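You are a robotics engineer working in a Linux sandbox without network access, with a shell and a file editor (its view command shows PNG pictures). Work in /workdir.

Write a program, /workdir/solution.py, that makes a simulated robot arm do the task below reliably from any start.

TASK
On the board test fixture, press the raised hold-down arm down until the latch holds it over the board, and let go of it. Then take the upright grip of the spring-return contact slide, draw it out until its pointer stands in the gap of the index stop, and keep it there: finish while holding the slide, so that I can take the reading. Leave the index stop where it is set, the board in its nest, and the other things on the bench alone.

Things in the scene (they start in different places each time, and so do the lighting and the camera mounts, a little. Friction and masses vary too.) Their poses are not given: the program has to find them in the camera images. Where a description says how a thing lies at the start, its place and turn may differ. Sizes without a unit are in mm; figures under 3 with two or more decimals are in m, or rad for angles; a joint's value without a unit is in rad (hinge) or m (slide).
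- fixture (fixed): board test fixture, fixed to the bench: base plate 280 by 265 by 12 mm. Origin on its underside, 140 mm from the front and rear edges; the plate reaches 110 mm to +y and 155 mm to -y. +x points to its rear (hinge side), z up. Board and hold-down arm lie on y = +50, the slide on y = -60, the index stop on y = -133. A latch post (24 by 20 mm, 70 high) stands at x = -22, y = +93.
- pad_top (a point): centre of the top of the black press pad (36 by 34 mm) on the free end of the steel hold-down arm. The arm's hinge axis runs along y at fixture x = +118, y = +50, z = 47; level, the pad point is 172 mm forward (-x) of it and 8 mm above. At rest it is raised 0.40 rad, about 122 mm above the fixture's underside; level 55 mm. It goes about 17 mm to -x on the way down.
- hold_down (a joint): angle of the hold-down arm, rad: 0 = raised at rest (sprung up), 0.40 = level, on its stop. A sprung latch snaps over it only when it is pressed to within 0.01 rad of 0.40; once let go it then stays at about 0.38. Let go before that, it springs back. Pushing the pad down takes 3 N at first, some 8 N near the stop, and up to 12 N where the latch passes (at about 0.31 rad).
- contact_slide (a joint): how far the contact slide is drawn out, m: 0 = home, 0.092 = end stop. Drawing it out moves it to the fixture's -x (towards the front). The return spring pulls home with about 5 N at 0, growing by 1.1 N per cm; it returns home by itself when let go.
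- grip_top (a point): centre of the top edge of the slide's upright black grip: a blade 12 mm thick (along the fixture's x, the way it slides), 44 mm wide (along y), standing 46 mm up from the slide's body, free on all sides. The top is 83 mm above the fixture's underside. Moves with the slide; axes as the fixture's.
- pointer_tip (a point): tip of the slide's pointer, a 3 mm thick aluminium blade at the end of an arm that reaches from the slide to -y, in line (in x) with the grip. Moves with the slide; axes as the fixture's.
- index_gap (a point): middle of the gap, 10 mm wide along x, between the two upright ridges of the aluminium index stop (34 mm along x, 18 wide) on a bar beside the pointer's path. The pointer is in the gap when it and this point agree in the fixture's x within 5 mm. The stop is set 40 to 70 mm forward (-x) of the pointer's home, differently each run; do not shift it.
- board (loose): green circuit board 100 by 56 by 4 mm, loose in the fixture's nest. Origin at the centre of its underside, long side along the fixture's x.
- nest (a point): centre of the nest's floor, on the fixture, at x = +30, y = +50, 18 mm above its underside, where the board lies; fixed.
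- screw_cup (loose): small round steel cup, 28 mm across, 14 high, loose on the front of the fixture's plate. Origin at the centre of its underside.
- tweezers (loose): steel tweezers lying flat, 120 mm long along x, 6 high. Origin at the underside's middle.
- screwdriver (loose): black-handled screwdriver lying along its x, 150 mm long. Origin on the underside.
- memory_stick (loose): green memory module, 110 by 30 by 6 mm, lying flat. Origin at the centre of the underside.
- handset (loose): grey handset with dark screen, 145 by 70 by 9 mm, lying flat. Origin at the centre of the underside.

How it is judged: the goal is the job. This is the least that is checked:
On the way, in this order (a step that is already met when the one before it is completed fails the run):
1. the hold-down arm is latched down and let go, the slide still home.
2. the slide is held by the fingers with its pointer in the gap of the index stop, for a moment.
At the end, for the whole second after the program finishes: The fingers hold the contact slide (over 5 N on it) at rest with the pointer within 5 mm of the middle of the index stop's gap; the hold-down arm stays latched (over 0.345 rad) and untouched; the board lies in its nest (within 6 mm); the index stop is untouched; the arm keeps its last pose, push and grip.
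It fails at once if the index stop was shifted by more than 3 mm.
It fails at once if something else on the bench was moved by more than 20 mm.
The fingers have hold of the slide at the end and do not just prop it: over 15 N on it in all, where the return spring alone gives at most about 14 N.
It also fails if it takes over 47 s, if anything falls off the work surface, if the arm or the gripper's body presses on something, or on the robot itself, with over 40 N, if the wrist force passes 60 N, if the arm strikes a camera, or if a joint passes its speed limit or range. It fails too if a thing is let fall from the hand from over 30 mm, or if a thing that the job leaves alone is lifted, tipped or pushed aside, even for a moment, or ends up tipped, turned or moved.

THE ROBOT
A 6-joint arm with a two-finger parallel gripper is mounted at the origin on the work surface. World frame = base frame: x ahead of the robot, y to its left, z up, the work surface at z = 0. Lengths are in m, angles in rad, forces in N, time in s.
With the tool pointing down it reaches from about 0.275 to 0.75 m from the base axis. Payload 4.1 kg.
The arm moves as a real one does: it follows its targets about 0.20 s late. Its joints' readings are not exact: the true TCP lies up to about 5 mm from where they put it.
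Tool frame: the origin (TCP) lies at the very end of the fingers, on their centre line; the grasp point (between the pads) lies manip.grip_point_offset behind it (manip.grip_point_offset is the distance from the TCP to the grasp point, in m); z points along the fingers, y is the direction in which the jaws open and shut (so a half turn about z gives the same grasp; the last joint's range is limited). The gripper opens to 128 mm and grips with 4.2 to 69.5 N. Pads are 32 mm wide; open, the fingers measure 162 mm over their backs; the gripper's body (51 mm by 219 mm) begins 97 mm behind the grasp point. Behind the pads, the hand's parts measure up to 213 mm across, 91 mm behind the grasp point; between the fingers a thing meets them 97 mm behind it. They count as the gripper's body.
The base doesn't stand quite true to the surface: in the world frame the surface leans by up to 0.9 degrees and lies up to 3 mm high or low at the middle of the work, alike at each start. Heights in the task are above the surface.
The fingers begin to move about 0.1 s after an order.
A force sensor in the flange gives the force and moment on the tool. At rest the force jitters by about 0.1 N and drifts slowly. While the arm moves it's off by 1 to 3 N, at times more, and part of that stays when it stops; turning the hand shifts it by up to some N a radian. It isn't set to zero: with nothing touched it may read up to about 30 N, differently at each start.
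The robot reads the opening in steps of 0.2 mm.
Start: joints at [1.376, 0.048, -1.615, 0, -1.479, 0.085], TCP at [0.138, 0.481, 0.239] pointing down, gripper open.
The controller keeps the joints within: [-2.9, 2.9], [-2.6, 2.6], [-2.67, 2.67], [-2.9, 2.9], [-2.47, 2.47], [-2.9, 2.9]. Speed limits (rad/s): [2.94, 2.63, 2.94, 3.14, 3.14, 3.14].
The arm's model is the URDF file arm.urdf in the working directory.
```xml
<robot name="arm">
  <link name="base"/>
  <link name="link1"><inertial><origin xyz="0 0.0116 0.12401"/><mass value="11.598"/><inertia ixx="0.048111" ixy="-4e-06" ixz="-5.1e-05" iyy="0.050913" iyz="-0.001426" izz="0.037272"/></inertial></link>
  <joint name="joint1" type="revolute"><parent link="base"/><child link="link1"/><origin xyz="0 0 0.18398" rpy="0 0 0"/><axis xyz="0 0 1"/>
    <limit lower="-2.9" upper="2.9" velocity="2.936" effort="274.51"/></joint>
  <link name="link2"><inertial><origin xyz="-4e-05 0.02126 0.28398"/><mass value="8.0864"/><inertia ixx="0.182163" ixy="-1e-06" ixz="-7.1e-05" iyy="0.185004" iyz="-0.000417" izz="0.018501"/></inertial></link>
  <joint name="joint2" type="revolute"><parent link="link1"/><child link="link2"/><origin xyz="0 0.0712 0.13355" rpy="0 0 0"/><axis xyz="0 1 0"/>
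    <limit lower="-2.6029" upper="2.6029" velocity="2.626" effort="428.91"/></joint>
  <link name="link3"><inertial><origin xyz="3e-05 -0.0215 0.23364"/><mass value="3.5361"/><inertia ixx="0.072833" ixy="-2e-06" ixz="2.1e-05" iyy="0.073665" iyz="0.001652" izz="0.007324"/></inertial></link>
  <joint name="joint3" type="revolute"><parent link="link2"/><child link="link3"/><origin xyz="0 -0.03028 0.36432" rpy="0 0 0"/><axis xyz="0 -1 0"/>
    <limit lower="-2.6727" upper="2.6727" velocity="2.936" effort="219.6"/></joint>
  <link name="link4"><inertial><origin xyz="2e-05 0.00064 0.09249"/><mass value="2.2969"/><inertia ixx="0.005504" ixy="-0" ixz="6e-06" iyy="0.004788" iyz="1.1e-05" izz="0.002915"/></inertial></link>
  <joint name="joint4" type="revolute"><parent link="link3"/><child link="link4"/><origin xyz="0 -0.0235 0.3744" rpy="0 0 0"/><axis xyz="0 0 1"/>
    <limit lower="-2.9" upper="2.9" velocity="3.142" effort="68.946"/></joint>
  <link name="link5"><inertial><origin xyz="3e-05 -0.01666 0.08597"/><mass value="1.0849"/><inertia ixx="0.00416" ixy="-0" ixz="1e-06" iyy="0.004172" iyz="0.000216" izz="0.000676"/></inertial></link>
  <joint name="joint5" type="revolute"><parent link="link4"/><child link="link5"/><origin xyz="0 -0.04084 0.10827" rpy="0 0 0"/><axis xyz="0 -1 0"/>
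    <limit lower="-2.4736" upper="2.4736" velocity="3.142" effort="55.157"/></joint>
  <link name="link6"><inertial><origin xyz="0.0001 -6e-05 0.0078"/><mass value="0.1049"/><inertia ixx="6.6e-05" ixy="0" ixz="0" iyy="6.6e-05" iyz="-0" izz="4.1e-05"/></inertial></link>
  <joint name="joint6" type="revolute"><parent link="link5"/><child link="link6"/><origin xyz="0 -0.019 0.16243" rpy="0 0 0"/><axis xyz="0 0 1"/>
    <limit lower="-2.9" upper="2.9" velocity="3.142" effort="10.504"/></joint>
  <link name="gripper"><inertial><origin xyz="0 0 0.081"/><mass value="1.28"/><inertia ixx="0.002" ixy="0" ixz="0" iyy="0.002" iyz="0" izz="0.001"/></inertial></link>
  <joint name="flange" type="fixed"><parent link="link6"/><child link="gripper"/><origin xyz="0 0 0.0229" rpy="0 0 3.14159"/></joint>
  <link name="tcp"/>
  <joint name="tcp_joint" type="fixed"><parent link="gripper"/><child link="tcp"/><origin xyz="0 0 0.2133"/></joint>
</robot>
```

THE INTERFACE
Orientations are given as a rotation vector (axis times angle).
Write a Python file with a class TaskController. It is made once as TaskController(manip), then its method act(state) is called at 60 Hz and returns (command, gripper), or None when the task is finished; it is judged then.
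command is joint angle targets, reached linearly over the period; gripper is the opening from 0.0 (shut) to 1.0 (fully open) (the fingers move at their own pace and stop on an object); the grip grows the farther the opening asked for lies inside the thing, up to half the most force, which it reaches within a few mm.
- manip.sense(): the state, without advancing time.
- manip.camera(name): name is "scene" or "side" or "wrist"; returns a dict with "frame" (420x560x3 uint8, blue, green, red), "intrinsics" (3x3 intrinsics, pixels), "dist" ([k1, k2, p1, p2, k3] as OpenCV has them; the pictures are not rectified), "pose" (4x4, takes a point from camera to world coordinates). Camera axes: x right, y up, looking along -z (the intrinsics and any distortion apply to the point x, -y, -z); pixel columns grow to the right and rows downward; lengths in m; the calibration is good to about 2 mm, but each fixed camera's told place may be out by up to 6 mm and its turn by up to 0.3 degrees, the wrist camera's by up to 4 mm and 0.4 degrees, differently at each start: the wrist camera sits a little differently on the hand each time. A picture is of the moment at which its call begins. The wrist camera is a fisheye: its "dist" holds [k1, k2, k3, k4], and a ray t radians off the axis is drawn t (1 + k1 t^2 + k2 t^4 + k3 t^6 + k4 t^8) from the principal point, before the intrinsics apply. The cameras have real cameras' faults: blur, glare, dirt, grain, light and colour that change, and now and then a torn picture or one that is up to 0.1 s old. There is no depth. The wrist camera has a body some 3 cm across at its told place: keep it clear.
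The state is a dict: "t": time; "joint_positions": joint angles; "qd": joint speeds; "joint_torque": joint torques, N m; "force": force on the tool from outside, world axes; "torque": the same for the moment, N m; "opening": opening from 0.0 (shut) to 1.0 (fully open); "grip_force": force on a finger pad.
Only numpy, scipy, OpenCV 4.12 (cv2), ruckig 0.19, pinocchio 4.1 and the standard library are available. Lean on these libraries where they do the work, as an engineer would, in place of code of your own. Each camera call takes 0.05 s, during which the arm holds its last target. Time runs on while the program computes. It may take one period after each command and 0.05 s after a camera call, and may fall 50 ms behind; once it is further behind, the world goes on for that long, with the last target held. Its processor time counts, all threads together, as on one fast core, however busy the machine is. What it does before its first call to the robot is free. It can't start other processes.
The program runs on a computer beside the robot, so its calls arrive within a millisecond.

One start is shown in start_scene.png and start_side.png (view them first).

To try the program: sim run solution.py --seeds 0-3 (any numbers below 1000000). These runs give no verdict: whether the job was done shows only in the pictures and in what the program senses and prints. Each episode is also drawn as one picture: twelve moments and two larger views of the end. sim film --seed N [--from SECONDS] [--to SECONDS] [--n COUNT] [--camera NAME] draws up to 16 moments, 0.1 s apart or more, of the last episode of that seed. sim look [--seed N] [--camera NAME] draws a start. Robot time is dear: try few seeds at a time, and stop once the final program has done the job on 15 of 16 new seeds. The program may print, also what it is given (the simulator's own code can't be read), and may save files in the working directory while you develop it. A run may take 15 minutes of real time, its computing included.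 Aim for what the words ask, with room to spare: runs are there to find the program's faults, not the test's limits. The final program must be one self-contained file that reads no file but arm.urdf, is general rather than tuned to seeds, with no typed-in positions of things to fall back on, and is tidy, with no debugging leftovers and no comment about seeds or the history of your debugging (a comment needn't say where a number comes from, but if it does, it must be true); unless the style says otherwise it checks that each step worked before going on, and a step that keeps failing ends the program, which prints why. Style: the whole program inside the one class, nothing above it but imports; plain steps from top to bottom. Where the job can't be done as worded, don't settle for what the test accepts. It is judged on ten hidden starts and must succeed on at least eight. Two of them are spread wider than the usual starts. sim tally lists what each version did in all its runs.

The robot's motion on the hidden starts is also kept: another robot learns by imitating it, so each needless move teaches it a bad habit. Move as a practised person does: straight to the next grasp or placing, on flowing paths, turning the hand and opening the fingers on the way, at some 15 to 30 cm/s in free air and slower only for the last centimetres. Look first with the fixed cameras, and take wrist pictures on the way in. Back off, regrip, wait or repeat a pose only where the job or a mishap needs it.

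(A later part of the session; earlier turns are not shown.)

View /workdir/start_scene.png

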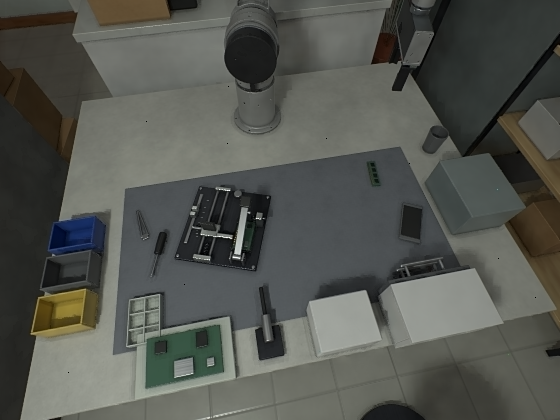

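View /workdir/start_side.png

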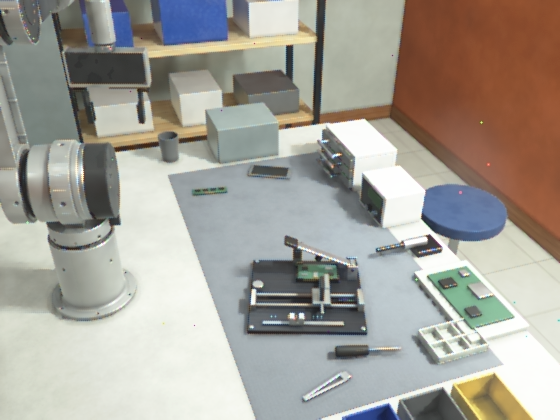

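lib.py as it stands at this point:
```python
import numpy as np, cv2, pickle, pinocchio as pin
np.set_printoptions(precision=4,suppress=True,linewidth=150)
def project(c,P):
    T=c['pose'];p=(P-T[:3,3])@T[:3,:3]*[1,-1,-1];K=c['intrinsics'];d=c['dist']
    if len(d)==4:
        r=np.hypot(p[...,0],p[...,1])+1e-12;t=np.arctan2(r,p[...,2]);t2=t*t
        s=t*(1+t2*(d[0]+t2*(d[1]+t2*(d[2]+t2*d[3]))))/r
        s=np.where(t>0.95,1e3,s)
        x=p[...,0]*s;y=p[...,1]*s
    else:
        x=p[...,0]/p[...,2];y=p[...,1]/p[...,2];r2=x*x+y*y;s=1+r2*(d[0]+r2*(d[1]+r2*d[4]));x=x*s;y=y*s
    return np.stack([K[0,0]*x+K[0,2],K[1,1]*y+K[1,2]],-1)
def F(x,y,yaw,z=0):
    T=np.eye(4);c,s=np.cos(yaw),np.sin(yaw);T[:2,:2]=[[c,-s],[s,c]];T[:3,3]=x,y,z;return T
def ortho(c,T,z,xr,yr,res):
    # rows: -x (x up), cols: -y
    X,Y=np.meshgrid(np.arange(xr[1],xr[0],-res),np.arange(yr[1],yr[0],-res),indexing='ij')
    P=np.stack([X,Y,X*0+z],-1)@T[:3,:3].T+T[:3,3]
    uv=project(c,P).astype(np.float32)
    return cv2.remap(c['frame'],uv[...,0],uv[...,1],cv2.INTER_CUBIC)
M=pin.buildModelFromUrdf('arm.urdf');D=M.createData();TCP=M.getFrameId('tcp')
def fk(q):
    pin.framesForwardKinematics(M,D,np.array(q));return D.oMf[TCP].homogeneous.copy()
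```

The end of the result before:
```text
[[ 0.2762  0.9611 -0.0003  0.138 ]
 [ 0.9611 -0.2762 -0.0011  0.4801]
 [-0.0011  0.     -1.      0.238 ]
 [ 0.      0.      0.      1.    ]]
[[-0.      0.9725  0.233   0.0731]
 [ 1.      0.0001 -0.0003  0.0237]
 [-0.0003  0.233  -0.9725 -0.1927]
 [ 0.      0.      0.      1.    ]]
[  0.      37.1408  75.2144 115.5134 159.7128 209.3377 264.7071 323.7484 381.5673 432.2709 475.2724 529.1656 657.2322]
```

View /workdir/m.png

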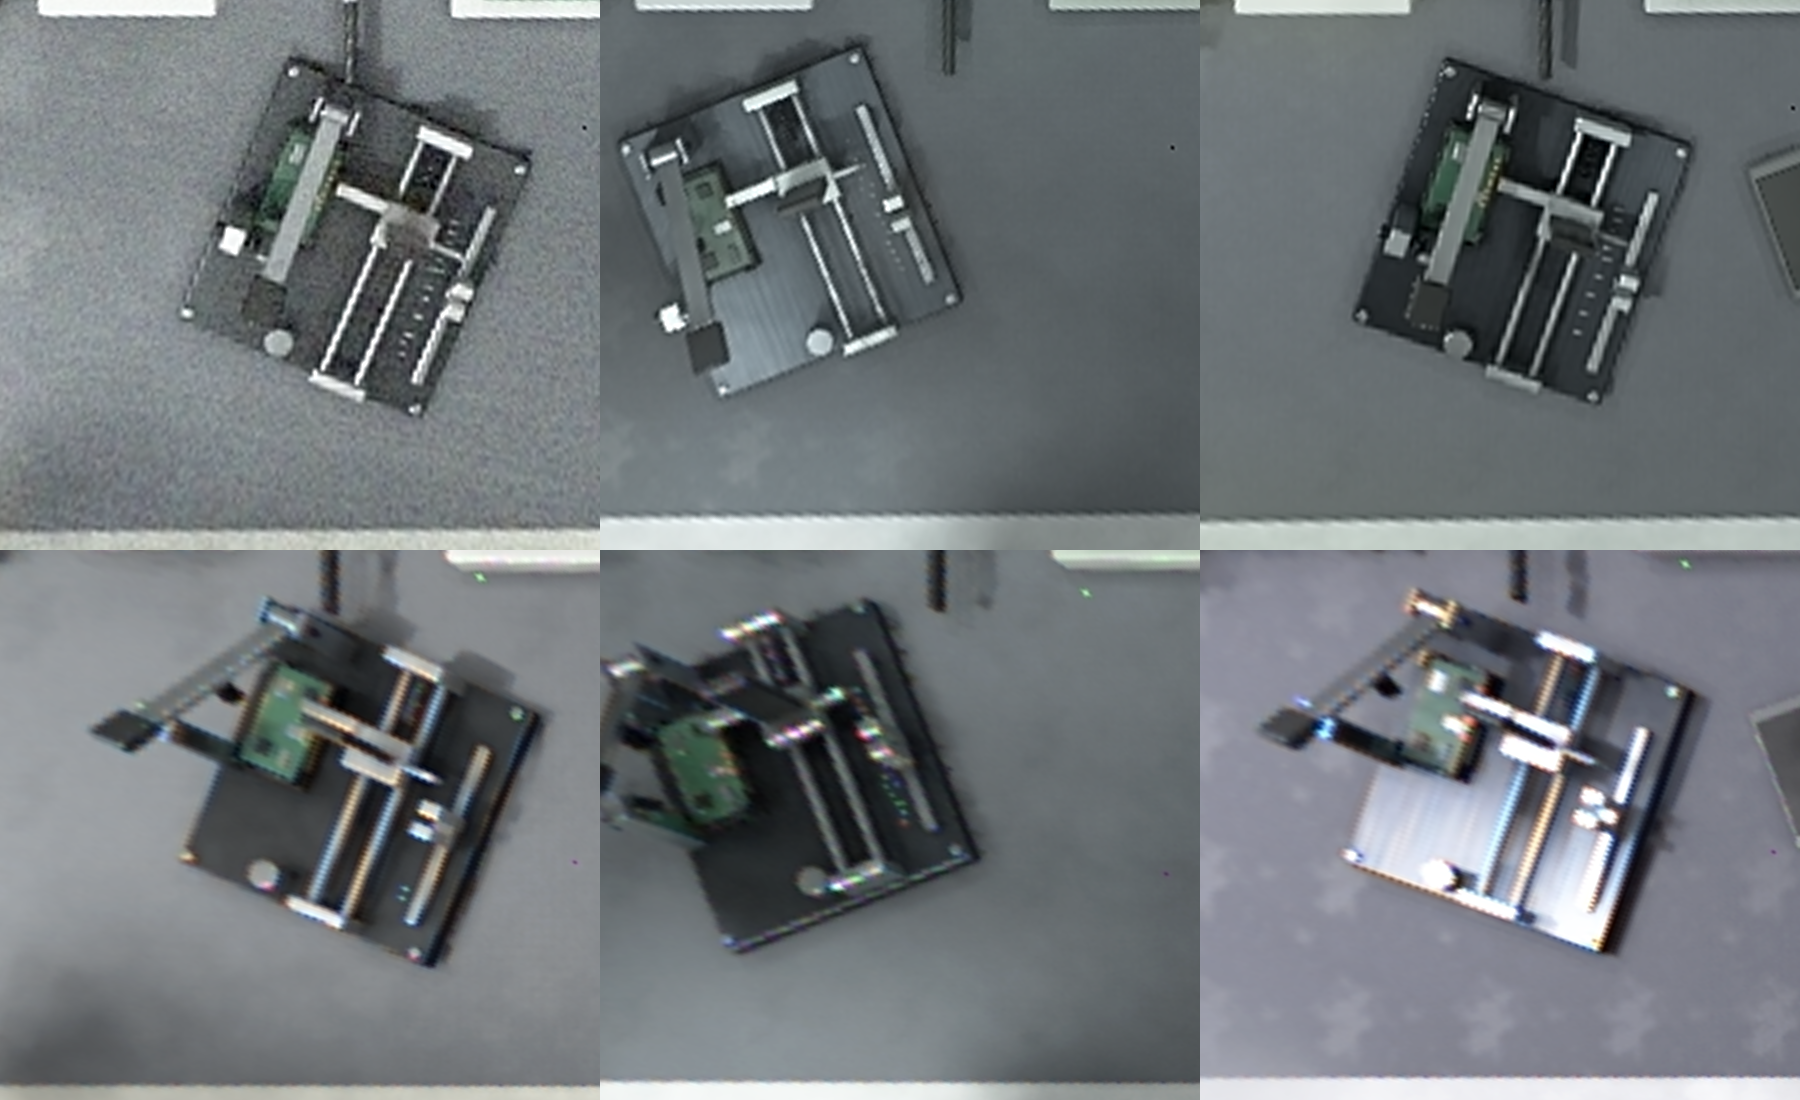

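```bash
cd /workdir; cat > probe1.py <<'E'
import numpy as np, pickle, pinocchio as pin
class TaskController:
    def __init__(s,m):
        s.m=m;s.M=pin.buildModelFromUrdf('arm.urdf');s.D=s.M.createData();s.f=s.M.getFrameId('tcp');s.g=s.run();s.grip=1.
    def act(s,st):
        s.st=st
        try: next(s.g)
        except StopIteration: return None
        return s.q.copy(),s.grip
    def ik(s,p,yaw,tilt=0):
        q=s.q.copy();R=pin.rpy.rpyToMatrix(np.pi,tilt,yaw)
        for _ in range(200):
            J=pin.computeFrameJacobian(s.M,s.D,q,s.f,pin.LOCAL_WORLD_ALIGNED);pin.framesForwardKinematics(s.M,s.D,q);T=s.D.oMf[s.f]
            e=np.r_[p-T.translation,pin.log3(R@T.rotation.T)];dq=np.linalg.solve(J,e);q+=dq*min(1,.05/np.abs(dq).max())
        return q
    def run(s):
        s.q=s.st['joint_positions'].copy();yaw=np.radians(-23.6);R=pin.rpy.rpyToMatrix(0,0,yaw);o=np.array([.568,-.083,0]);out=[]
        for p,a,t,g in [((-.03,0,.24),0,0,1),((-.06,.05,.15),0,0,1),((-.06,.05,.16),0,-.4,1),((0,-.03,.24),-90,0,1),((-.04,.05,.15),-90,0,0),((0,-.02,.16),-90,.35,1),((.03,-.06,.14),-90,0,1),((.03,-.06,.10),-90,0,.4),((-.03,-.06,.10),-90,0,.1)]:
            q1=s.ik(o+R@p,yaw+np.radians(a),t);q0=s.q.copy();s.grip=g;n=int(60*max(.9,np.abs(q1-q0).max()*1.2))
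            for i in range(n+35):
                u=min(1,i/n);s.q=q0+(q1-q0)*u**3*(10-15*u+6*u*u);yield
            out.append((s.m.camera('wrist'),s.m.camera('side'),s.m.camera('scene'),s.st))
        pickle.dump(out,open('data/survey0.pkl','wb'))
E
sim run probe1.py --seeds 0; python3 -c "
from lib import *
d=pickle.load(open('data/survey0.pkl','rb'));I=[x[0]['frame'] for x in d]
cv2.imwrite('m.png',np.vstack([np.hstack(I[i:i+3]) for i in (0,3,6)]))"
```

View /workdir/m.png

```text
seed 0: ran (17.18 s)
  peaks (forces smoothed over 0.04 s; joint_speed as a share of its limit): {'wrist_N': 2.05, 'joint_speed': 0.53}
seed 0 drawn, picture: /workdir/pics/film_7_0.png
1 run
```

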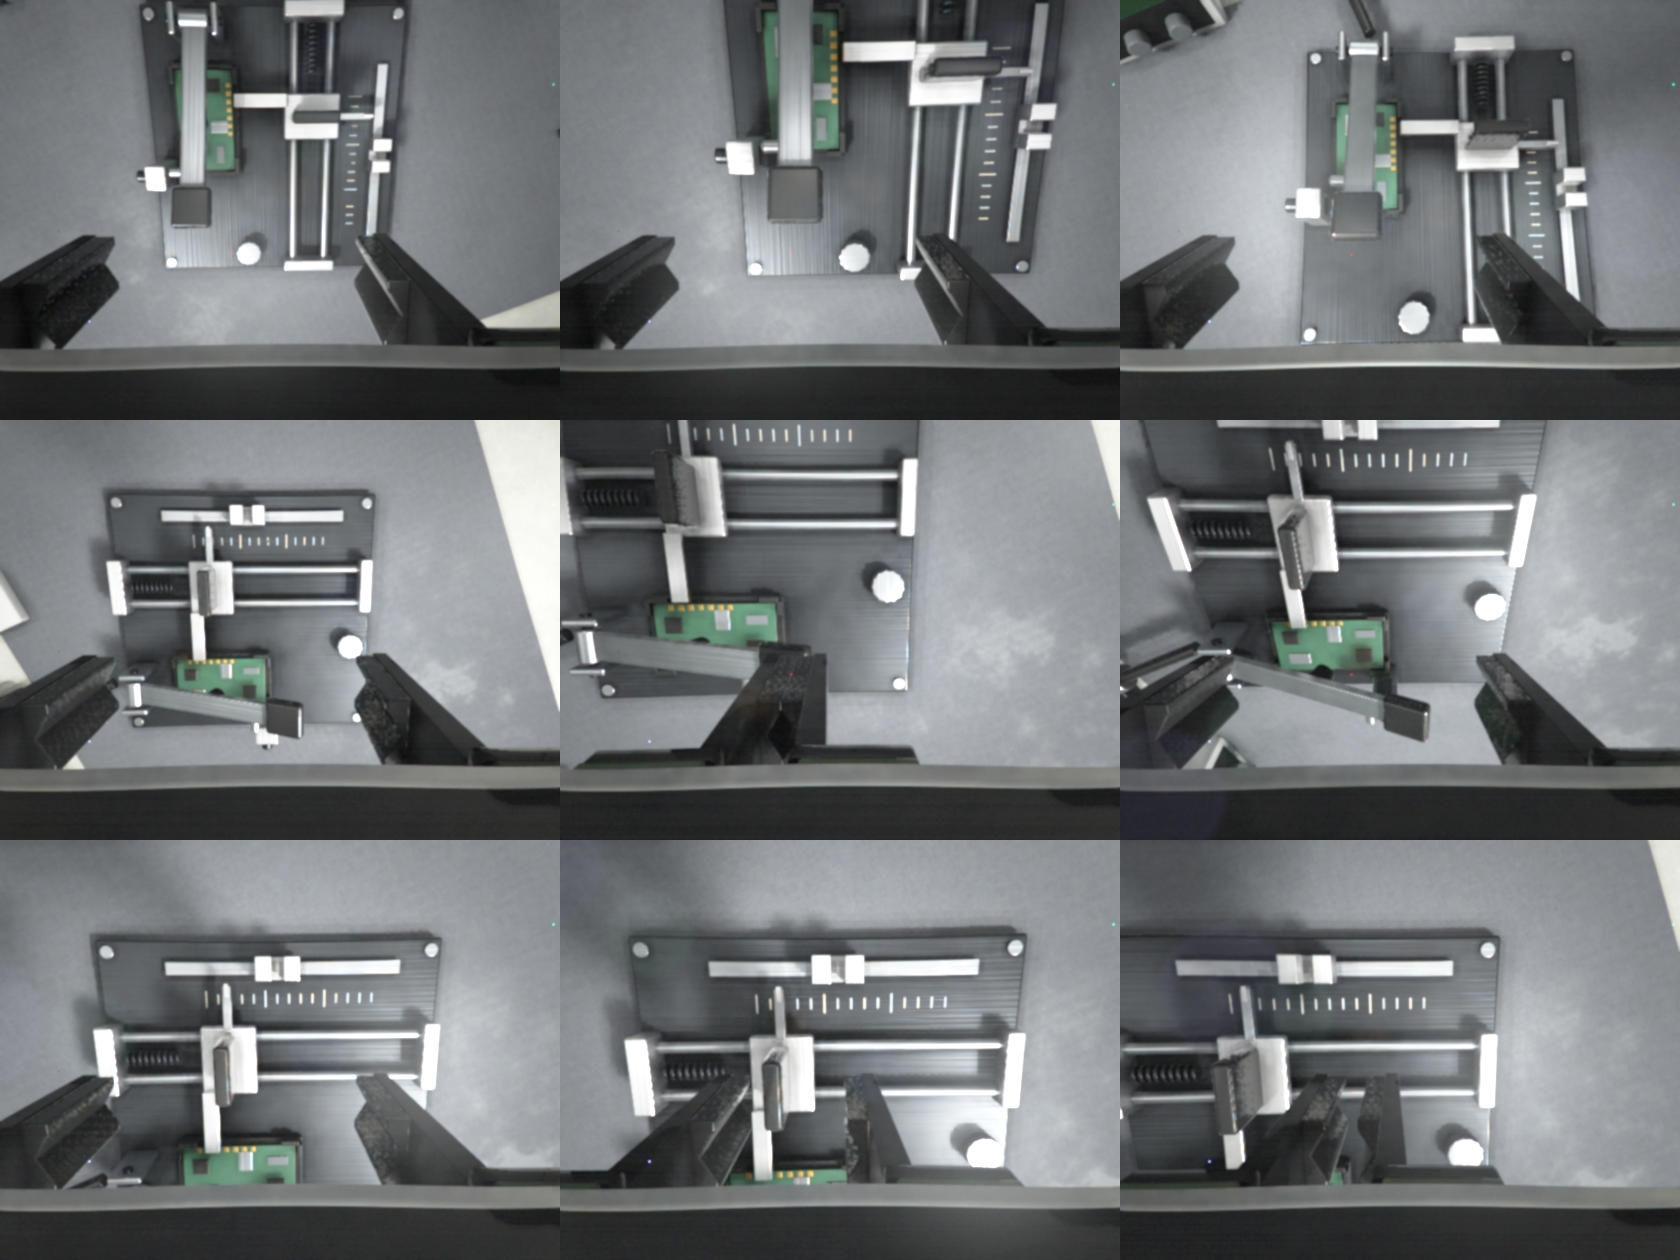

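```bash
cd /workdir; python3 -c "
from lib import *
d=pickle.load(open('data/survey0.pkl','rb'))
I=[cv2.resize(d[i][0]['frame'][:340,60:500],None,fx=2.2,fy=2.2,interpolation=cv2.INTER_CUBIC) for i in (2,3,6,7)]
cv2.imwrite('m.png',np.vstack([np.hstack(I[:2]),np.hstack(I[2:])]))
T=F(.568,-.083,np.radians(-23.6))
from scipy.optimize import least_squares
def tri(name,obs):
    r=least_squares(lambda p:np.concatenate([project(d[i][0],T[:3,:3]@p+T[:3,3])-(u-560*(i%3),v-420*(i//3)) for i,u,v in obs]),np.array([0,0,.02]))
    print(name,(r.x*1000).round(1),np.abs(r.fun).max().round(1))
tri('screw rear -y',[(0,398,14),(2,1567,56),(3,116,503),(6,106,952),(7,641,949)])
tri('screw front -y',[(1,1021,266),(3,367,503),(6,432,950),(7,1016,947),(8,1488,950)])
tri('screw front +y',[(0,172,262),(1,755,269),(2,1310,334),(3,357,717),(4,899,684)])
tri('screw rear +y',[(0,148,14),(2,1315,58),(3,139,722),(4,608,690)])
tri('bar rear',[(0,382,64),(1,1042,3),(2,1558,99),(3,162,516),(6,165,968),(7,709,969),(8,1177,968)])
tri('bar front',[(1,1013,241),(3,343,516),(6,400,967),(7,979,967),(8,1453,968)])
tri('stop',[(0,382,156),(1,1041,126),(2,1576,187),(3,247,514),(6,277,968),(7,838,969),(8,1306,969)])
tri('rear block',[(0,314,8),(2,1484,43),(3,117,588),(5,1169,533),(7,640,1077)])
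tri('front block',[(0,308,266),(3,366,586),(4,908,497),(5,1522,530),(6,430,1057),(7,1014,1070),(8,1488,1071)])
tri('pointer tip',[(0,373,116),(1,1033,71),(2,1558,143),(3,208,527),(5,1290,441),(6,226,984),(7,779,986),(8,1246,986)])
tri('grip top',[(0,316,117),(1,967,66),(2,1502,127),(3,203,592),(5,1289,557),(6,221,1076),(7,771,1096),(8,1226,1096)])
tri('latch top',[(0,155,179),(1,740,158),(2,1307,203)])
tri('pad',[(0,191,207),(1,794,194),(2,1356,214),(3,286,719),(5,1408,718)])
tri('body f -y',[(0,338,138),(1,981,103),(2,1518,168),(3,232,561),(4,721,457),(6,256,1027),(7,813,1037)])
tri('body f +y',[(0,285,138),(1,910,105),(2,1457,169),(3,233,613),(4,724,535),(6,257,1092),(7,814,1111)])
tri('contact end',[(0,234,100),(1,843,52),(2,1401,127),(3,199,659),(4,679,602),(6,213,1151),(5,1298,627)])
tri('long tick1',[(3,240,541),(4,735,435),(5,1342,460),(6,266,999),(7,824,1003),(8,1302,1003),(1,994,114)])
tri('long tick2',[(3,286,541),(4,799,435),(5,1410,460),(6,324,998),(7,891,1003),(8,1370,1003),(1,988,174)])
"
```

View /workdir/m.png

```text
screw rear -y [ 143.1 -138.1   18.8] 2.2
screw front -y [-116.8 -139.7   16.2] 1.2
screw front +y [-119.1  104.    21.9] 2.0
screw rear +y [139.7 106.9  24.4] 1.9
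bar rear [  97.2 -126.1   23.2] 2.0
bar front [ -91.4 -127.3   22.1] 1.0
stop [   7.1 -127.6   42.7] 2.0
rear block [144.2 -53.9  40. ] 2.3
front block [-118.2  -55.3   31.6] 2.2
pointer tip [  46.9 -116.4   40.8] 2.0
grip top [ 46.9 -55.4  83.6] 3.4
latch top [-13.6  99.   70.6] 1.3
pad [-30.1  54.3 121.5] 1.7
body f -y [ 24.7 -81.6  38.8] 2.0
body f +y [ 24.8 -27.2  41.9] 2.4
contact end [62.4 23.8 45.4] 2.2
long tick1 [  18.1 -102.1   14.5] 1.8
long tick2 [ -31.9 -102.4   15.1] 1.7
```

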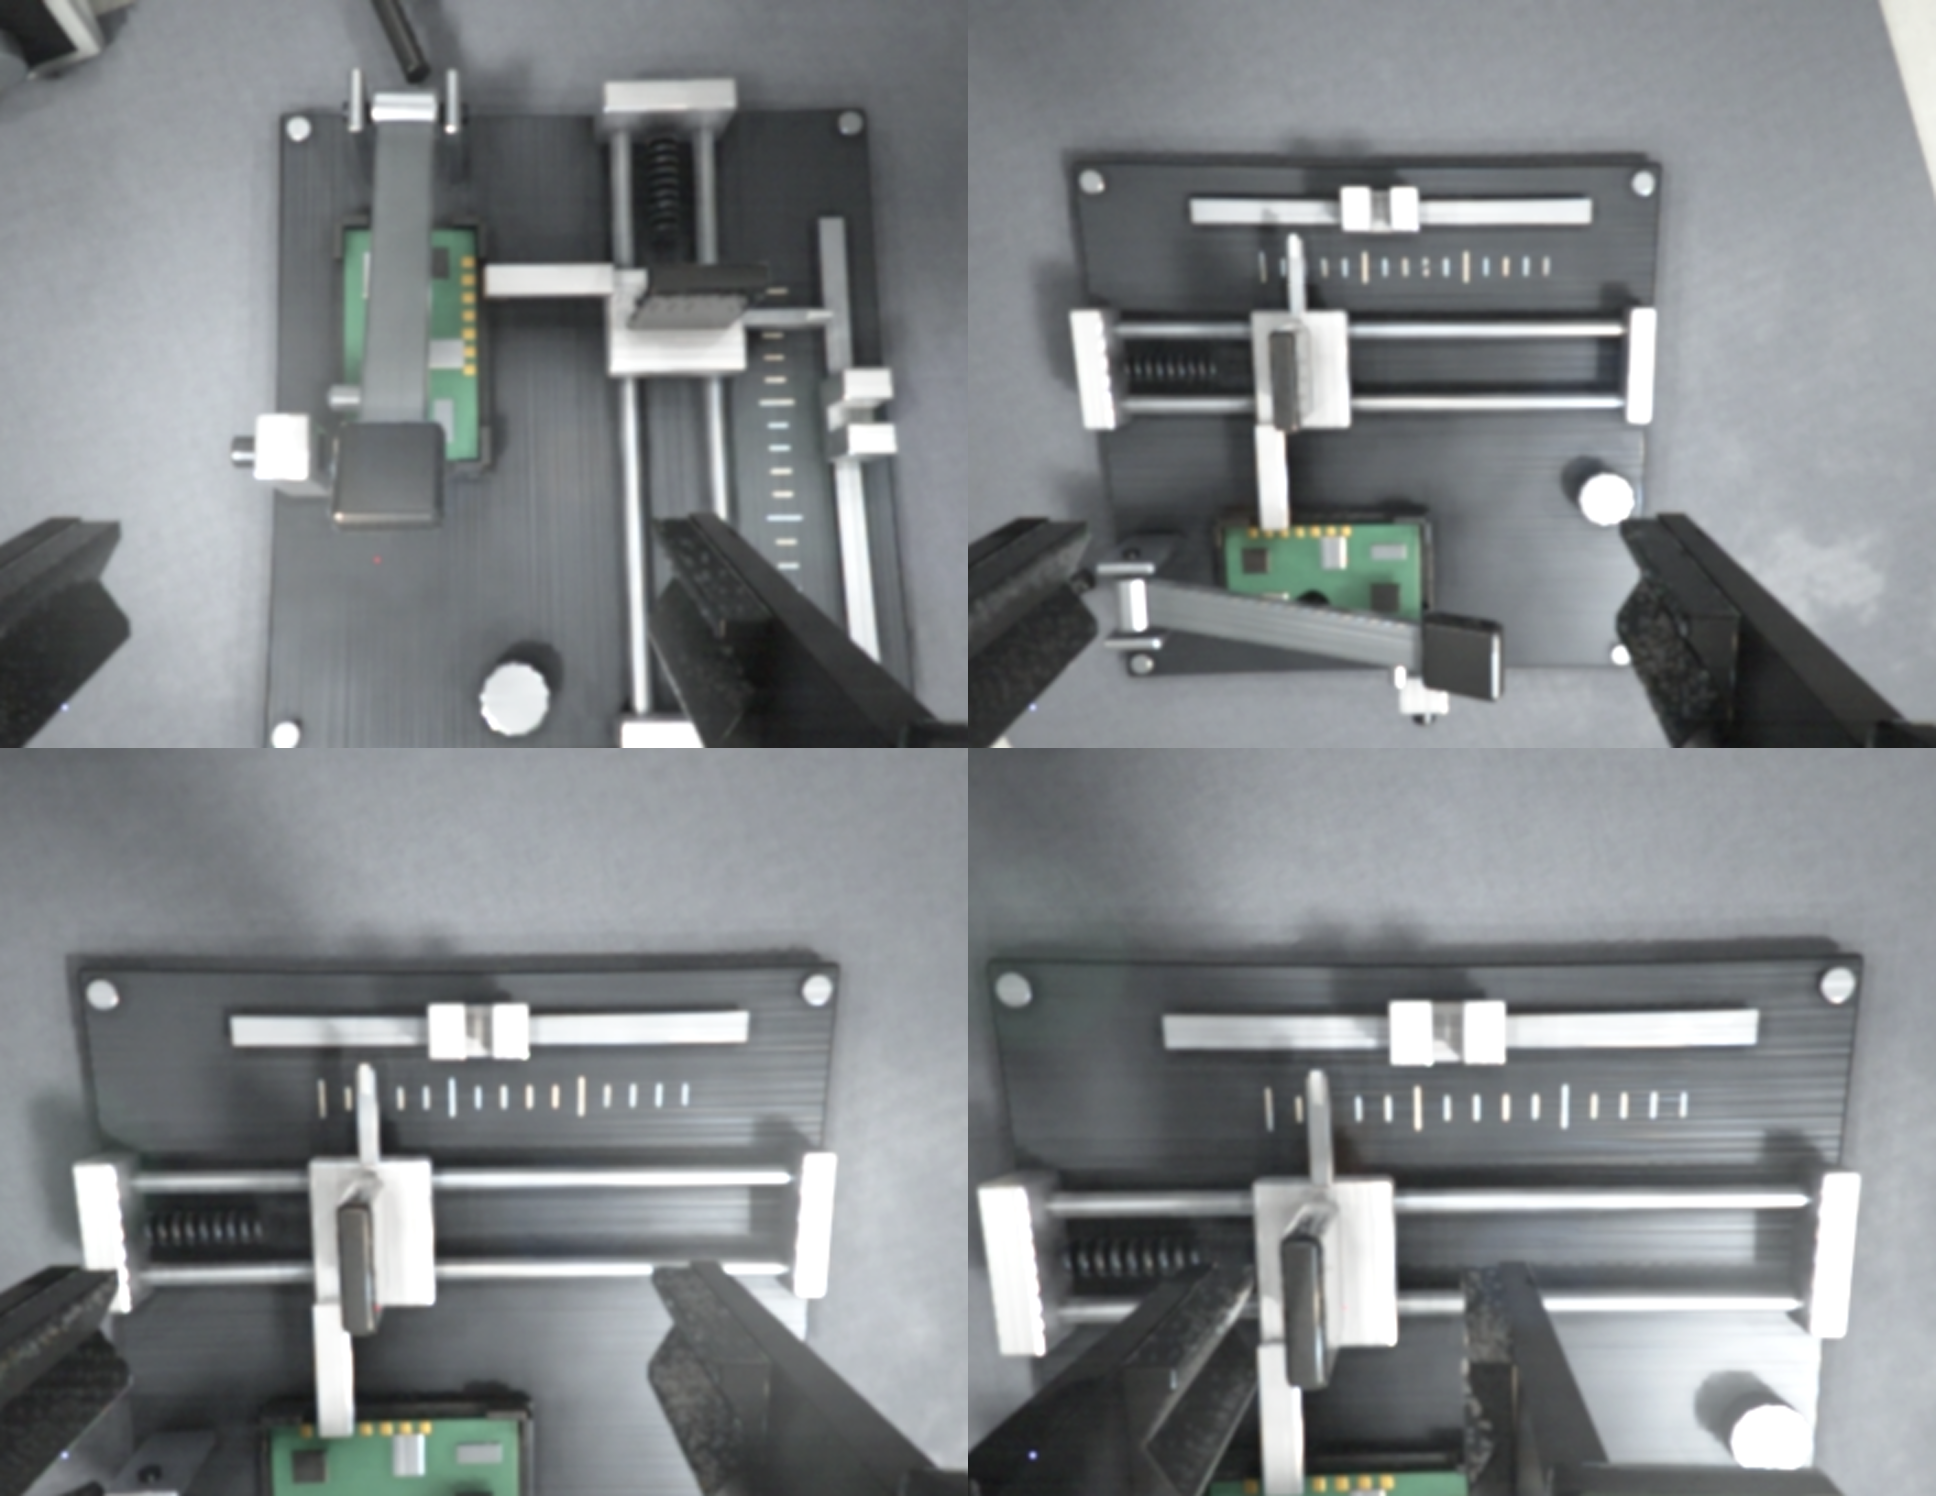

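```bash
cd /workdir; cat > ba.py <<'E'
from lib import *
from scipy.optimize import least_squares
from scipy.ndimage import map_coordinates as mc
d=pickle.load(open('data/survey0.pkl','rb'));C=[x[0] for x in d]
parts=dict(bar=[-103,86,-138.5,-127.5,20],rear=[125,139,-86,-34,36],front=[-135,-125,-86,-34,30],body=[13,57,-87,-33,37],contact=[45,57,-33,18,43],post=[-34,-10,83,103,70],
 r1=[-21.5,-9.5,-142,-124,40],r2=[.5,12.5,-142,-124,40],ptr=[32,38,-120,-90,35],railA=[-115,5,-80,-72,24],railB=[-115,5,-48,-40,24],t1=[4.5,6.5,-114,-102,12],t2=[-45,-43,-114,-102,12],
 s1=[125,135,-150,-140,15],s2=[-135,-125,-150,-140,15],s3=[125,135,95,105,15],s4=[-135,-125,95,105,15])
names=list(parts);B0=np.array([parts[n] for n in names],float)
idx=[];UV=[];N=[]
for k,n in enumerate(names):
    b=B0[k]
    for ax in (0,1):
        if (n.startswith('rail') and ax==0) or (n=='ptr' and ax==1): continue
        L=b[3]-b[2] if ax==0 else b[1]-b[0]
        ts=[.5]*3 if n[0]=='s' else np.linspace(.15,.85,max(3,int(L/8)))
        for side in (0,1):
            if n=='contact' and ax==1 and side==0: continue
            for t in ts:
                idx.append(k);UV.append((side,t) if ax==0 else (t,side));N.append(np.eye(3)[ax]*(2*side-1))
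idx=np.array(idx);UV=np.array(UV);N=np.array(N)
def pts(B):
    b=B[idx];return np.c_[b[:,0]+UV[:,0]*(b[:,1]-b[:,0]),b[:,2]+UV[:,1]*(b[:,3]-b[:,2]),b[:,4]]/1000
T0=F(.568,-.083,np.radians(-23.6))@F(.0105,.006,.006,.003)
def ex(v): return pin.exp6(pin.Motion(np.array(v)/1000)).homogeneous
def pr(x,i,P):
    T=T0@ex(x[:6])@ex(x[12+6*i:18+6*i]);c=dict(C[i]);c['pose']=c['pose']@ex(x[6:12]);return project(c,P@T[:3,:3].T+T[:3,3])
x=np.zeros(66+B0.size);G=[cv2.GaussianBlur(c['frame'].astype(np.float32).mean(2),(0,0),.6) for c in C]
sig=np.full(B0.shape,4.);sig[names.index('post')]=.3;sig[names.index('body'),4]=.1;sig[[names.index('t1'),names.index('t2')],4]=.2
for rng in (4,3,2.5,2):
    P=pts(B0+x[66:].reshape(B0.shape));obs=[]
    for i in range(9):
        u=pr(x,i,P);n=pr(x,i,P+N*.001)-u;n/=np.linalg.norm(n,axis=1)[:,None];s=np.arange(-rng,rng+.01,.125)
        f=lambda o:mc(G[i],(u[:,None]+n[:,None]*(s+o)[:,None])[...,::-1].transpose(2,0,1),order=3)
        g=f(-.7)-f(.7);j=g.argmax(1);ok=(g.max(1)>10)&(j>0)&(j<len(s)-1)&(u[:,1]<335)&(u.min(1)>6)&(u[:,0]<553)
        obs.append((ok,u+n*s[j][:,None],n))
    def res(x):
        P=pts(B0+x[66:].reshape(B0.shape))
        r=np.concatenate([((pr(x,i,P)-u)*n).sum(1)[ok] for i,(ok,u,n) in enumerate(obs)])/.4
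        return np.r_[r/(1+r*r)**.25,x[6:12]/4,x[12:66]/.5,x[66:]/sig.ravel()]
    r=least_squares(res,x,max_nfev=15);x=r.x;print(r.cost,len(r.fun))
print(x[:12]);B=B0+x[66:].reshape(B0.shape)
for n,b in zip(names,B): print(f'{n:8s} c=({(b[0]+b[1])/2:7.1f},{(b[2]+b[3])/2:7.1f}) size=({b[1]-b[0]:5.1f},{b[3]-b[2]:5.1f}) z={b[4]:.1f}')
E
python3 ba.py
```

```text
648.0140226995333 1959
484.3882710578363 2180
456.51816590462045 2175
427.50262982325575 2164
[  1.1362  -0.3566  -1.8396   7.0642 -12.1803   4.7077  -2.0402   1.3707  -1.7928   1.0807  -6.8803   3.333 ]
bar      c=(   -8.8, -133.7) size=(190.9, 10.2) z=17.5
rear     c=(  131.9,  -60.0) size=( 13.8, 54.8) z=37.5
front    c=( -129.7,  -60.2) size=( 11.8, 55.7) z=31.0
body     c=(   35.8,  -60.3) size=( 44.0, 55.0) z=36.9
contact  c=(   51.8,   -8.8) size=( 13.2, 54.0) z=41.0
post     c=(  -22.0,   93.0) size=( 23.5, 18.9) z=70.0
r1       c=(  -15.1, -133.7) size=( 12.1, 18.1) z=39.0
r2       c=(    7.1, -133.6) size=( 12.3, 18.4) z=39.4
ptr      c=(   35.9, -105.1) size=(  6.5, 32.6) z=37.3
railA    c=(  -54.1,  -78.1) size=(112.7,  4.5) z=23.9
railB    c=(  -56.6,  -42.1) size=(124.7,  4.7) z=24.3
t1       c=(    6.1, -108.5) size=(  2.4, 14.6) z=12.1
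t2       c=(  -44.1, -108.6) size=(  2.5, 14.5) z=12.1
s1       c=(  131.7, -145.5) size=( 10.1,  9.7) z=14.5
s2       c=( -129.2, -145.7) size=( 10.1, 10.4) z=14.5
s3       c=(  130.5,  100.4) size=( 10.7, 10.1) z=15.7
s4       c=( -130.6,  100.6) size=( 12.0, 11.8) z=14.7
```

```bash
cd /workdir; cat > solution.py <<'E'
from collections import deque

import cv2
import numpy as np
import pinocchio as pin
import ruckig
from scipy.interpolate import BSpline
from scipy.optimize import least_squares


class TaskController:
    """Latch the hold-down arm, then draw the contact slide to the index stop and hold it.

    The job is a generator that yields once per control period. Paths are laid out in the
    fixture's frame, which the cameras keep correcting while the hand is on its way. The jaws
    close along the fixture's x, with the wrist camera on the side of the index stop.
    """

    class Failed(Exception):
        """A step did not work, so the job cannot go on."""

    # Bright top faces in the fixture's frame, in mm: x from, x to, y from, y to, z.
    FIXED_FACES = [
        (-104, 86, -138, -128, 18),                               # bar of the index stop
        (125, 139, -87, -33, 37), (-136, -124, -87, -33, 31),     # end blocks of the rails
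        (-120, 10, -81, -75, 24), (-120, 10, -45, -39, 24),       # rails before the slide
        (62, 120, -81, -75, 24), (62, 120, -45, -39, 24),         # rails behind the slide
        (-34, -10, 83, 103, 70),                                  # latch post
        (125, 135, -150, -140, 15), (-135, -125, -150, -140, 15),  # corner screws
        (125, 135, 95, 105, 15), (-135, -125, 95, 105, 15)]
    SLIDE_FACES = [(14, 58, -87, -33, 37), (45, 58, -33, 18, 41), (33, 39, -120, -87, 37)]
    POINTER_FACES = [(-3, 3, -116, -91, 37)]                      # x from the pointer
    RIDGE_FACES = [(-17, -5, -142, -124, 39), (5, 17, -142, -124, 39)]  # x from the gap

    HINGE = np.array([0.118, 0.050, 0.047])
    RAISED = 0.40                                # slope of the hold-down arm at rest, rad
    GRASP = np.array([0.036, -0.060, 0.058])     # TCP on the grip, slide at home
    HAND_TURN = -np.pi / 2                       # tool x about the fixture's z
    PRESS_FORCE = 20.0                           # more than the latch takes: only the stop gives it
    FULL_OPENING = 0.128
    BLADE = 0.012
    TRIES = 3
    UP = np.array([0.0, 0.0, 1.0])

    def __init__(self, manip):
        cv2.setNumThreads(1)
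        self.manip = manip
        self.model = pin.buildModelFromUrdf("arm.urdf")
        self.data = self.model.createData()
        self.tcp = self.model.getFrameId("tcp")
        self.edges = self.outline(self.FIXED_FACES + self.SLIDE_FACES)
        self.forces = deque(maxlen=12)
        self.state = None
        self.dt = 1 / 60
        self.joints = None          # joint targets
        self.jaws = self.FULL_OPENING
        self.fixture = None         # best estimate of the fixture's pose
        self.frame = None           # the pose that paths use, easing towards that estimate
        self.point = None           # TCP target in that frame
        self.turn = None            # hand's turn in that frame
        self.sightings = []
        self.steps = self.job()

    def act(self, state):
        if self.state is None:
            self.joints = np.array(state["joint_positions"])
        else:
            self.dt = min(state["t"] - self.state["t"], 0.07)
        self.state = state
        self.forces.append(state["force"])
        try:
            next(self.steps)
        except StopIteration:
            return None
        except self.Failed as reason:
            print(f"Stopped: {reason}")
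            return None
        return self.joints.copy(), self.jaws / self.FULL_OPENING

    # ------------------------------------------------------------------ the job

    def job(self):
        yield from self.find_fixture()
        yield from self.reach_pad()
        yield from self.press_pad()
        yield from self.reach_grip()
        yield from self.close_on_grip()
        yield from self.draw_slide()

    def find_fixture(self):
        """Find the fixture roughly with a fixed camera."""
        bench = pin.SE3(np.eye(3), np.array([0.52, 0.0, 0.0]))
        for name in ("scene", "side") * self.TRIES:
            score, pose = self.match_fixture(self.manip.camera(name), bench, (0.22, 0.36),
                                             np.radians(np.arange(-90, 91, 3)))
            if score > 0.3:
                hand = pose.actInv(self.hand_pose(self.joints))
                self.fixture = self.frame = pose
                self.point = hand.translation.copy()
                self.turn = np.arctan2(hand.rotation[1, 0], hand.rotation[0, 0])
                return
            yield
        raise self.Failed("the fixed cameras do not show the fixture")

    def reach_pad(self):
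        above = self.press_point(self.RAISED) + 0.015 * self.UP
        self.jaws = 0.001
        yield from self.travel([above + 0.14 * self.UP, above + 0.06 * self.UP, above], 0.30,
                               end_speed=0.07, looks=(0.14, 0.10, 0.065, 0.035, 0.012))

    def press_pad(self):
        self.unloaded = np.mean(self.forces, axis=0)
        arc = np.array([self.press_point(a) for a in np.linspace(0, self.RAISED, 20)])
        level = arc[0, 2]
        z = self.point[2]
        while self.state["force"][2] - self.unloaded[2] < self.PRESS_FORCE:
            z -= self.dt * np.clip(4 * (z - level - 0.003), 0.012, 0.07)
            if z < level - 0.02:
                raise self.Failed("no stop")
            yield self.command([np.interp(z, arc[:, 2], arc[:, 0]), arc[0, 1], z])

    def reach_grip(self):
        grasp = self.GRASP - [0.002, 0, 0]
        over = np.array([*grasp[:2], 0.135])
        path = [self.point + 0.03 * self.UP, self.point + 0.075 * self.UP, over, grasp + 0.05 * self.UP, grasp]
        for _ in self.travel(path, 0.22, looks=(0.11, 0.08, 0.05)):
            if self.point[2] > 0.10:
                self.jaws = 0.05
            yield

    def close_on_grip(self):
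        self.jaws = 0.0
        yield from self.pause(1.0)

    def draw_slide(self):
        for _ in range(3):
            error = self.read_pointer()
            if error is not None and abs(error) > 0.0015:
                yield from self.travel([self.point + [error, 0, 0]], 0.10)
            yield from self.pause(0.4)

    def press_point(self, slope):
        """TCP of the shut fingers on the pad at a slope of the arm: they bear on its front edge."""
        edge = self.HINGE + pin.rpy.rotate("y", slope) @ [-0.190, 0.0, 0.008]
        return edge + [0.013, 0.0, 0.0]

    # ------------------------------------------------------------------ moving

    def hand_pose(self, joints):
        pin.framesForwardKinematics(self.model, self.data, np.asarray(joints))
        return self.data.oMf[self.tcp].copy()

    def command(self, point):
        """Aim the joints at a TCP point in the fixture's frame, fingers down."""
        self.point = np.array(point)
        self.frame = pin.SE3.Interpolate(self.frame, self.fixture, 1 - np.exp(-self.dt / 0.15))
        goal = self.frame * pin.SE3(pin.rpy.rpyToMatrix(np.pi, 0.0, self.turn), self.point)
        joints = self.joints.copy()
        for _ in range(3):
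            error = pin.log6(self.hand_pose(joints).actInv(goal)).vector
            jacobian = pin.computeFrameJacobian(self.model, self.data, joints, self.tcp)
            joints += np.linalg.solve(jacobian, error)
        if (np.any(np.abs(joints) > self.model.upperPositionLimit - 0.02)
                or np.any(np.abs(joints - self.joints) > self.model.velocityLimit * self.dt)):
            raise self.Failed("the fixture lies where the arm cannot reach it")
        self.joints = joints

    def travel(self, corners, speed, start_speed=0.0, end_speed=0.0, looks=()):
        """Move to the last of the corners, rounding the others and turning the hand on the way.

        Wrist pictures correct the fixture's pose at the distances from the end given in looks.
        """
        control = np.vstack([self.point, *corners])
        degree = min(3, len(corners))
        knots = np.r_[[0] * degree, np.linspace(0, 1, len(control) - degree + 1), [1] * degree]
        path = BSpline(knots, control, degree)(np.linspace(0, 1, 300))
        along = np.r_[0, np.cumsum(np.linalg.norm(np.diff(path, axis=0), axis=1))]

        limits, profile = ruckig.InputParameter(1), ruckig.Trajectory(1)
        limits.current_position, limits.current_velocity = [0.0], [start_speed]
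        limits.target_position, limits.target_velocity = [along[-1]], [end_speed]
        limits.max_velocity, limits.max_jerk = [speed], [5.0]
        limits.max_acceleration, limits.min_acceleration = [0.7], [-0.35]
        ruckig.Ruckig(1).calculate(limits, profile)

        looks, first_turn, elapsed = list(looks), self.turn, 0.0
        if looks:
            self.sightings = []
        while elapsed < profile.duration:
            elapsed = min(elapsed + self.dt, profile.duration)
            done = profile.at_time(elapsed)[0][0]
            share = np.sin(np.pi / 2 * min(1.0, done / (0.9 * along[-1])))
            self.turn = first_turn + share * (self.HAND_TURN - first_turn)
            yield self.command([np.interp(done, along, axis) for axis in path.T])
            if looks and along[-1] - done <= looks[0]:
                looks.pop(0)
                self.correct_fixture()

    def pause(self, seconds):
        end = self.state["t"] + seconds
        while self.state["t"] < end:
            yield self.command(self.point)

    # ------------------------------------------------------------------ seeing

    def correct_fixture(self):
        """Add a wrist sighting of the fixture. The median outvotes a late or torn picture."""
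        pose = self.sight_fixture(self.manip.camera("wrist"))
        if pose is not None:
            self.sightings.append(pose)
            offsets = [pin.log6(self.fixture.actInv(seen)).vector for seen in self.sightings]
            self.fixture = self.fixture * pin.exp6(np.median(offsets, axis=0))

    def sight_fixture(self, picture):
        score, pose = self.match_fixture(picture, self.fixture, (0.036, 0.036), np.radians([-2, 0, 2]))
        if score < 0.2:
            return None
        for reach in (0.005, 0.0025):
            pose, agreeing = self.fit_edges(picture, pose, reach)
        return pose if agreeing >= 50 else None

    def read_pointer(self):
        picture = self.manip.camera("wrist")
        pose = self.sight_fixture(picture)
        if pose is None:
            return None
        pointer = self.locate(picture, pose, self.POINTER_FACES, self.point[0], 0.014)
        gap = self.locate(picture, pose, self.RIDGE_FACES, self.GRASP[0] - 0.055, 0.030)
        return None if pointer is None or gap is None else gap - pointer

    def match_fixture(self, picture, guess, reach, turns):
        """Correlate a top view with a drawing of the bright faces; give the best score and pose."""
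        cell, half = 0.004, 52
        xs, ys = (cell * np.arange(-half - round(r / cell), half + round(r / cell) + 1) for r in reach)
        plane = np.stack(np.meshgrid(xs, ys, [0.027]), axis=-1)[:, :, 0]
        view, seen = self.brightness(picture, guess, plane)
        view = np.float32(np.tanh(self.detail(view) / 0.25) * cv2.erode(np.uint8(seen), np.ones((5, 5))))
        faces = np.array(self.FIXED_FACES + self.SLIDE_FACES) / 1000
        corners = faces[faces[:, 4] < 0.05][:, [[0, 2], [1, 2], [1, 3], [0, 3]]]
        best = (-1.0, guess)
        for turn in turns:
            rotation = pin.rpy.rotate("z", turn)
            drawing = np.zeros((3 * (2 * half + 1),) * 2, np.float32)
            for face in 3 * (corners @ rotation[:2, :2].T / cell + half) + 1:
                cv2.fillConvexPoly(drawing, np.int32(np.round(face)), 1.0)
            drawing = cv2.resize(drawing, (2 * half + 1,) * 2, interpolation=cv2.INTER_AREA)
            scores = cv2.matchTemplate(view, self.detail(drawing), cv2.TM_CCORR_NORMED)
            _, score, _, (column, row) = cv2.minMaxLoc(scores)
            if score > best[0]:
                shift = np.array([xs[column + half], ys[row + half], 0.0])
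                best = (score, guess * pin.SE3(rotation, shift))
        return best

    def fit_edges(self, picture, pose, reach):
        """Fit the pose to the outlines of the bright faces; also count the points that agree."""
        points, normals = self.edges
        shifts = np.arange(-reach, reach, 0.00025)
        steps = self.edge_steps(picture, pose, points[:, None] + shifts[:, None] * normals[:, None], normals)
        peak = steps.argmax(axis=1)
        found = (steps.max(axis=1) > 0.12) & (peak > 0) & (peak < len(shifts) - 1)
        points, normals, shifts = points[found], normals[found], shifts[peak[found]]
        pixels = self.project(picture, pose, points + shifts[:, None] * normals)
        tangents = self.project(picture, pose, points + shifts[:, None] * normals
                                + 0.001 * np.cross(self.UP, normals)) - pixels
        across = tangents[:, ::-1] * [1, -1] / np.linalg.norm(tangents, axis=1, keepdims=True)

        def residuals(change):
            moved = pose * pin.exp6(change)
            misses = np.sum((self.project(picture, moved, points) - pixels) * across, axis=1)
            softened = misses / (1 + (misses / 0.7) ** 2) ** 0.35
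            # The fixture stands about level and at about the height of the base.
            return np.r_[softened, moved.rotation[2, :2] / 0.006, moved.translation[2] / 0.01]

        fit = least_squares(residuals, np.zeros(6), x_scale="jac", max_nfev=8, ftol=1e-3)
        return pose * pin.exp6(fit.x), int(np.sum(np.abs(fit.fun[:-3]) < 0.75))

    def locate(self, picture, pose, faces, middle, reach):
        """Slide the faces along the fixture's x; give the x where their edges show best, or None."""
        points, normals = self.outline(faces, spacing=2)
        places = middle + np.arange(-reach, reach, 0.0002)
        steps = self.edge_steps(picture, pose, points[:, None] + np.outer(places, [1, 0, 0]), normals)
        scores = np.tanh(steps[normals[:, 0] != 0] / 0.5).mean(axis=0)
        return places[scores.argmax()] if scores.max() > 0.15 else None

    def edge_steps(self, picture, pose, points, normals):
        """How much brighter it is just inside than just outside each row of edge points."""
        inside, inside_seen = self.brightness(picture, pose, points - 0.001 * normals[:, None])
        outside, outside_seen = self.brightness(picture, pose, points + 0.001 * normals[:, None])
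        return (inside - outside) * (inside_seen & outside_seen)

    def brightness(self, picture, pose, points):
        """Log brightness at a grid of points, and which of them are in the picture."""
        grey = np.float32(cv2.cvtColor(picture["frame"], cv2.COLOR_BGR2GRAY))
        pixels = np.float32(self.project(picture, pose, points))
        values = cv2.remap(cv2.GaussianBlur(grey, (0, 0), 0.6), pixels, None, cv2.INTER_LINEAR,
                           borderMode=cv2.BORDER_REPLICATE)
        seen = np.all((pixels > 0) & (pixels < np.array(grey.shape[::-1]) - 1), axis=-1)
        return np.log(values + 20), seen

    @staticmethod
    def project(picture, pose, points):
        """Pixels of points that are given in the frame pose."""
        to_camera = np.linalg.solve(picture["pose"], pose.homogeneous)
        rays = (points @ to_camera[:3, :3].T + to_camera[:3, 3]) * [1, -1, -1]
        flat = rays[..., :2] / np.maximum(rays[..., 2:], 1e-3)
        radius = np.linalg.norm(flat, axis=-1, keepdims=True) + 1e-9
        k, matrix = np.asarray(picture["dist"]), np.asarray(picture["intrinsics"])
        if len(k) == 4:
            angle = np.arctan(radius)
            flat = flat * angle * np.polyval([*k[::-1], 1], angle ** 2) / radius
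        else:
            tangential = k[[3, 2]]
            flat = (flat * (np.polyval([k[4], k[1], k[0], 1], radius ** 2)
                            + 2 * flat @ tangential[:, None]) + tangential * radius ** 2)
        return flat @ matrix[:2, :2].T + matrix[:2, 2]

    @staticmethod
    def detail(image):
        """Keep features about as wide as a rail; drop grain and shading."""
        return cv2.GaussianBlur(image, (0, 0), 0.8) - cv2.GaussianBlur(image, (0, 0), 3.0)

    @staticmethod
    def outline(faces, spacing=6):
        """Points (m) about spacing mm apart along the edges of the faces, and outward normals."""
        points, normals = [], []
        for x0, x1, y0, y1, z in faces:
            corners = np.array([(x0, y0, z), (x1, y0, z), (x1, y1, z), (x0, y1, z)], float)
            for start, end in zip(corners, np.roll(corners, -1, axis=0)):
                length = np.linalg.norm(end - start)
                count = max(1, int(length / spacing))
                points += list(np.linspace(start, end, count + 2)[1:-1] / 1000)
                normals += [np.cross(end - start, [0, 0, 1]) / length] * count
        return np.array(points), np.array(normals)
E
cat > t1.py <<'E'
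from lib import *
import time
from solution import TaskController as TC
c=TC(None)
def s(p): return None if p is None else np.r_[p.translation*1000,np.degrees(pin.rpy.matrixToRpy(p.rotation))].round(1)
bench = pin.SE3(np.eye(3), np.array([0.52, 0.0, 0.0]))
for i in range(6):
    d=pickle.load(open(f'data/s{i}.pkl','rb'))
    for n in ('scene','side'):
        t=time.time();sc,p=c.match_fixture(d[n][0],bench,(.22,.36),np.radians(np.arange(-90,91,3)));t=time.time()-t
        y=s(p)[5];w=c.match_fixture(d[n][0],bench,(.22,.36),np.radians([a for a in range(-90,91,3) if abs(a-y)>14]))[0]
        print(i,n,round(sc,2),round(w,2),s(p),round(t,3))
        if i==0 and n=='scene': c.fixture=p
for x in pickle.load(open('data/survey0.pkl','rb')):
    t=time.time();sc,p=c.match_fixture(x[0],c.fixture,(.036,.036),np.radians([-2,0,2]))
    for r in (.005,.0025): p,n=c.fit_edges(x[0],p,r)
    t=time.time()-t
    print(round(sc,2),n,s(p),round(t,3),c.locate(x[0],p,c.POINTER_FACES,.036,.014),c.locate(x[0],p,c.RIDGE_FACES,-.019,.03))
E
python3 t1.py
```

```text
0 scene 0.6 0.19 [568. -84.   0.   0.   0. -24.] 0.084
0 side 0.44 0.18 [572. -88.   0.   0.   0. -24.] 0.06
1 scene 0.56 0.23 [564.  80.   0.   0.  -0.  21.] 0.059
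1 side 0.41 0.2 [572.  72.   0.   0.  -0.  21.] 0.059
2 scene 0.54 0.2 [572. -48.   0.   0.   0. -21.] 0.062
2 side 0.32 0.21 [584. -48.   0.   0.   0. -21.] 0.06
3 scene 0.49 0.19 [556. -92.   0.   0.  -0.   3.] 0.067
3 side 0.23 0.19 [564. -96.   0.   0.  -0.   6.] 0.064
4 scene 0.47 0.2 [576. -60.   0.   0.   0. -18.] 0.059
4 side 0.4 0.19 [584. -64.   0.   0.   0. -21.] 0.058
5 scene 0.55 0.21 [508.  20.   0.   0.   0.  -9.] 0.064
5 side 0.35 0.16 [512.  24.   0.   0.   0.  -9.] 0.068
0.52 278 [580.  -82.5   3.    0.1  -0.7 -23.3] 0.027 0.035600000000000034 -0.004400000000000268
0.4 209 [579.3 -82.6   2.2   0.2  -0.3 -23.4] 0.022 0.03580000000000003 -0.004000000000000271
0.4 205 [579.8 -81.5   3.1   0.4  -0.4 -23.2] 0.025 0.035600000000000034 -0.004600000000000267
0.49 251 [582.8 -82.7   3.5   0.2  -0.3 -23.3] 0.024 0.03500000000000003 -0.005000000000000265
0.32 163 [582.1 -82.1   3.7   0.2  -0.6 -23.3] 0.023 0.03540000000000003 None
0.36 184 [581.2 -83.2   3.9   0.2  -0.5 -23.1] 0.025 0.03520000000000003 -0.0052000000000002634
0.48 203 [581.8 -82.5   2.6   0.1  -0.5 -23.3] 0.023 0.03520000000000003 -0.004800000000000266
0.46 184 [581.3 -82.2   2.6   0.1  -0.7 -23.3] 0.023 0.035600000000000034 -0.004400000000000268
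0.46 169 [581.4 -82.1   4.    0.2  -0.5 -23.1] 0.024 0.03520000000000003 -0.005000000000000265
```

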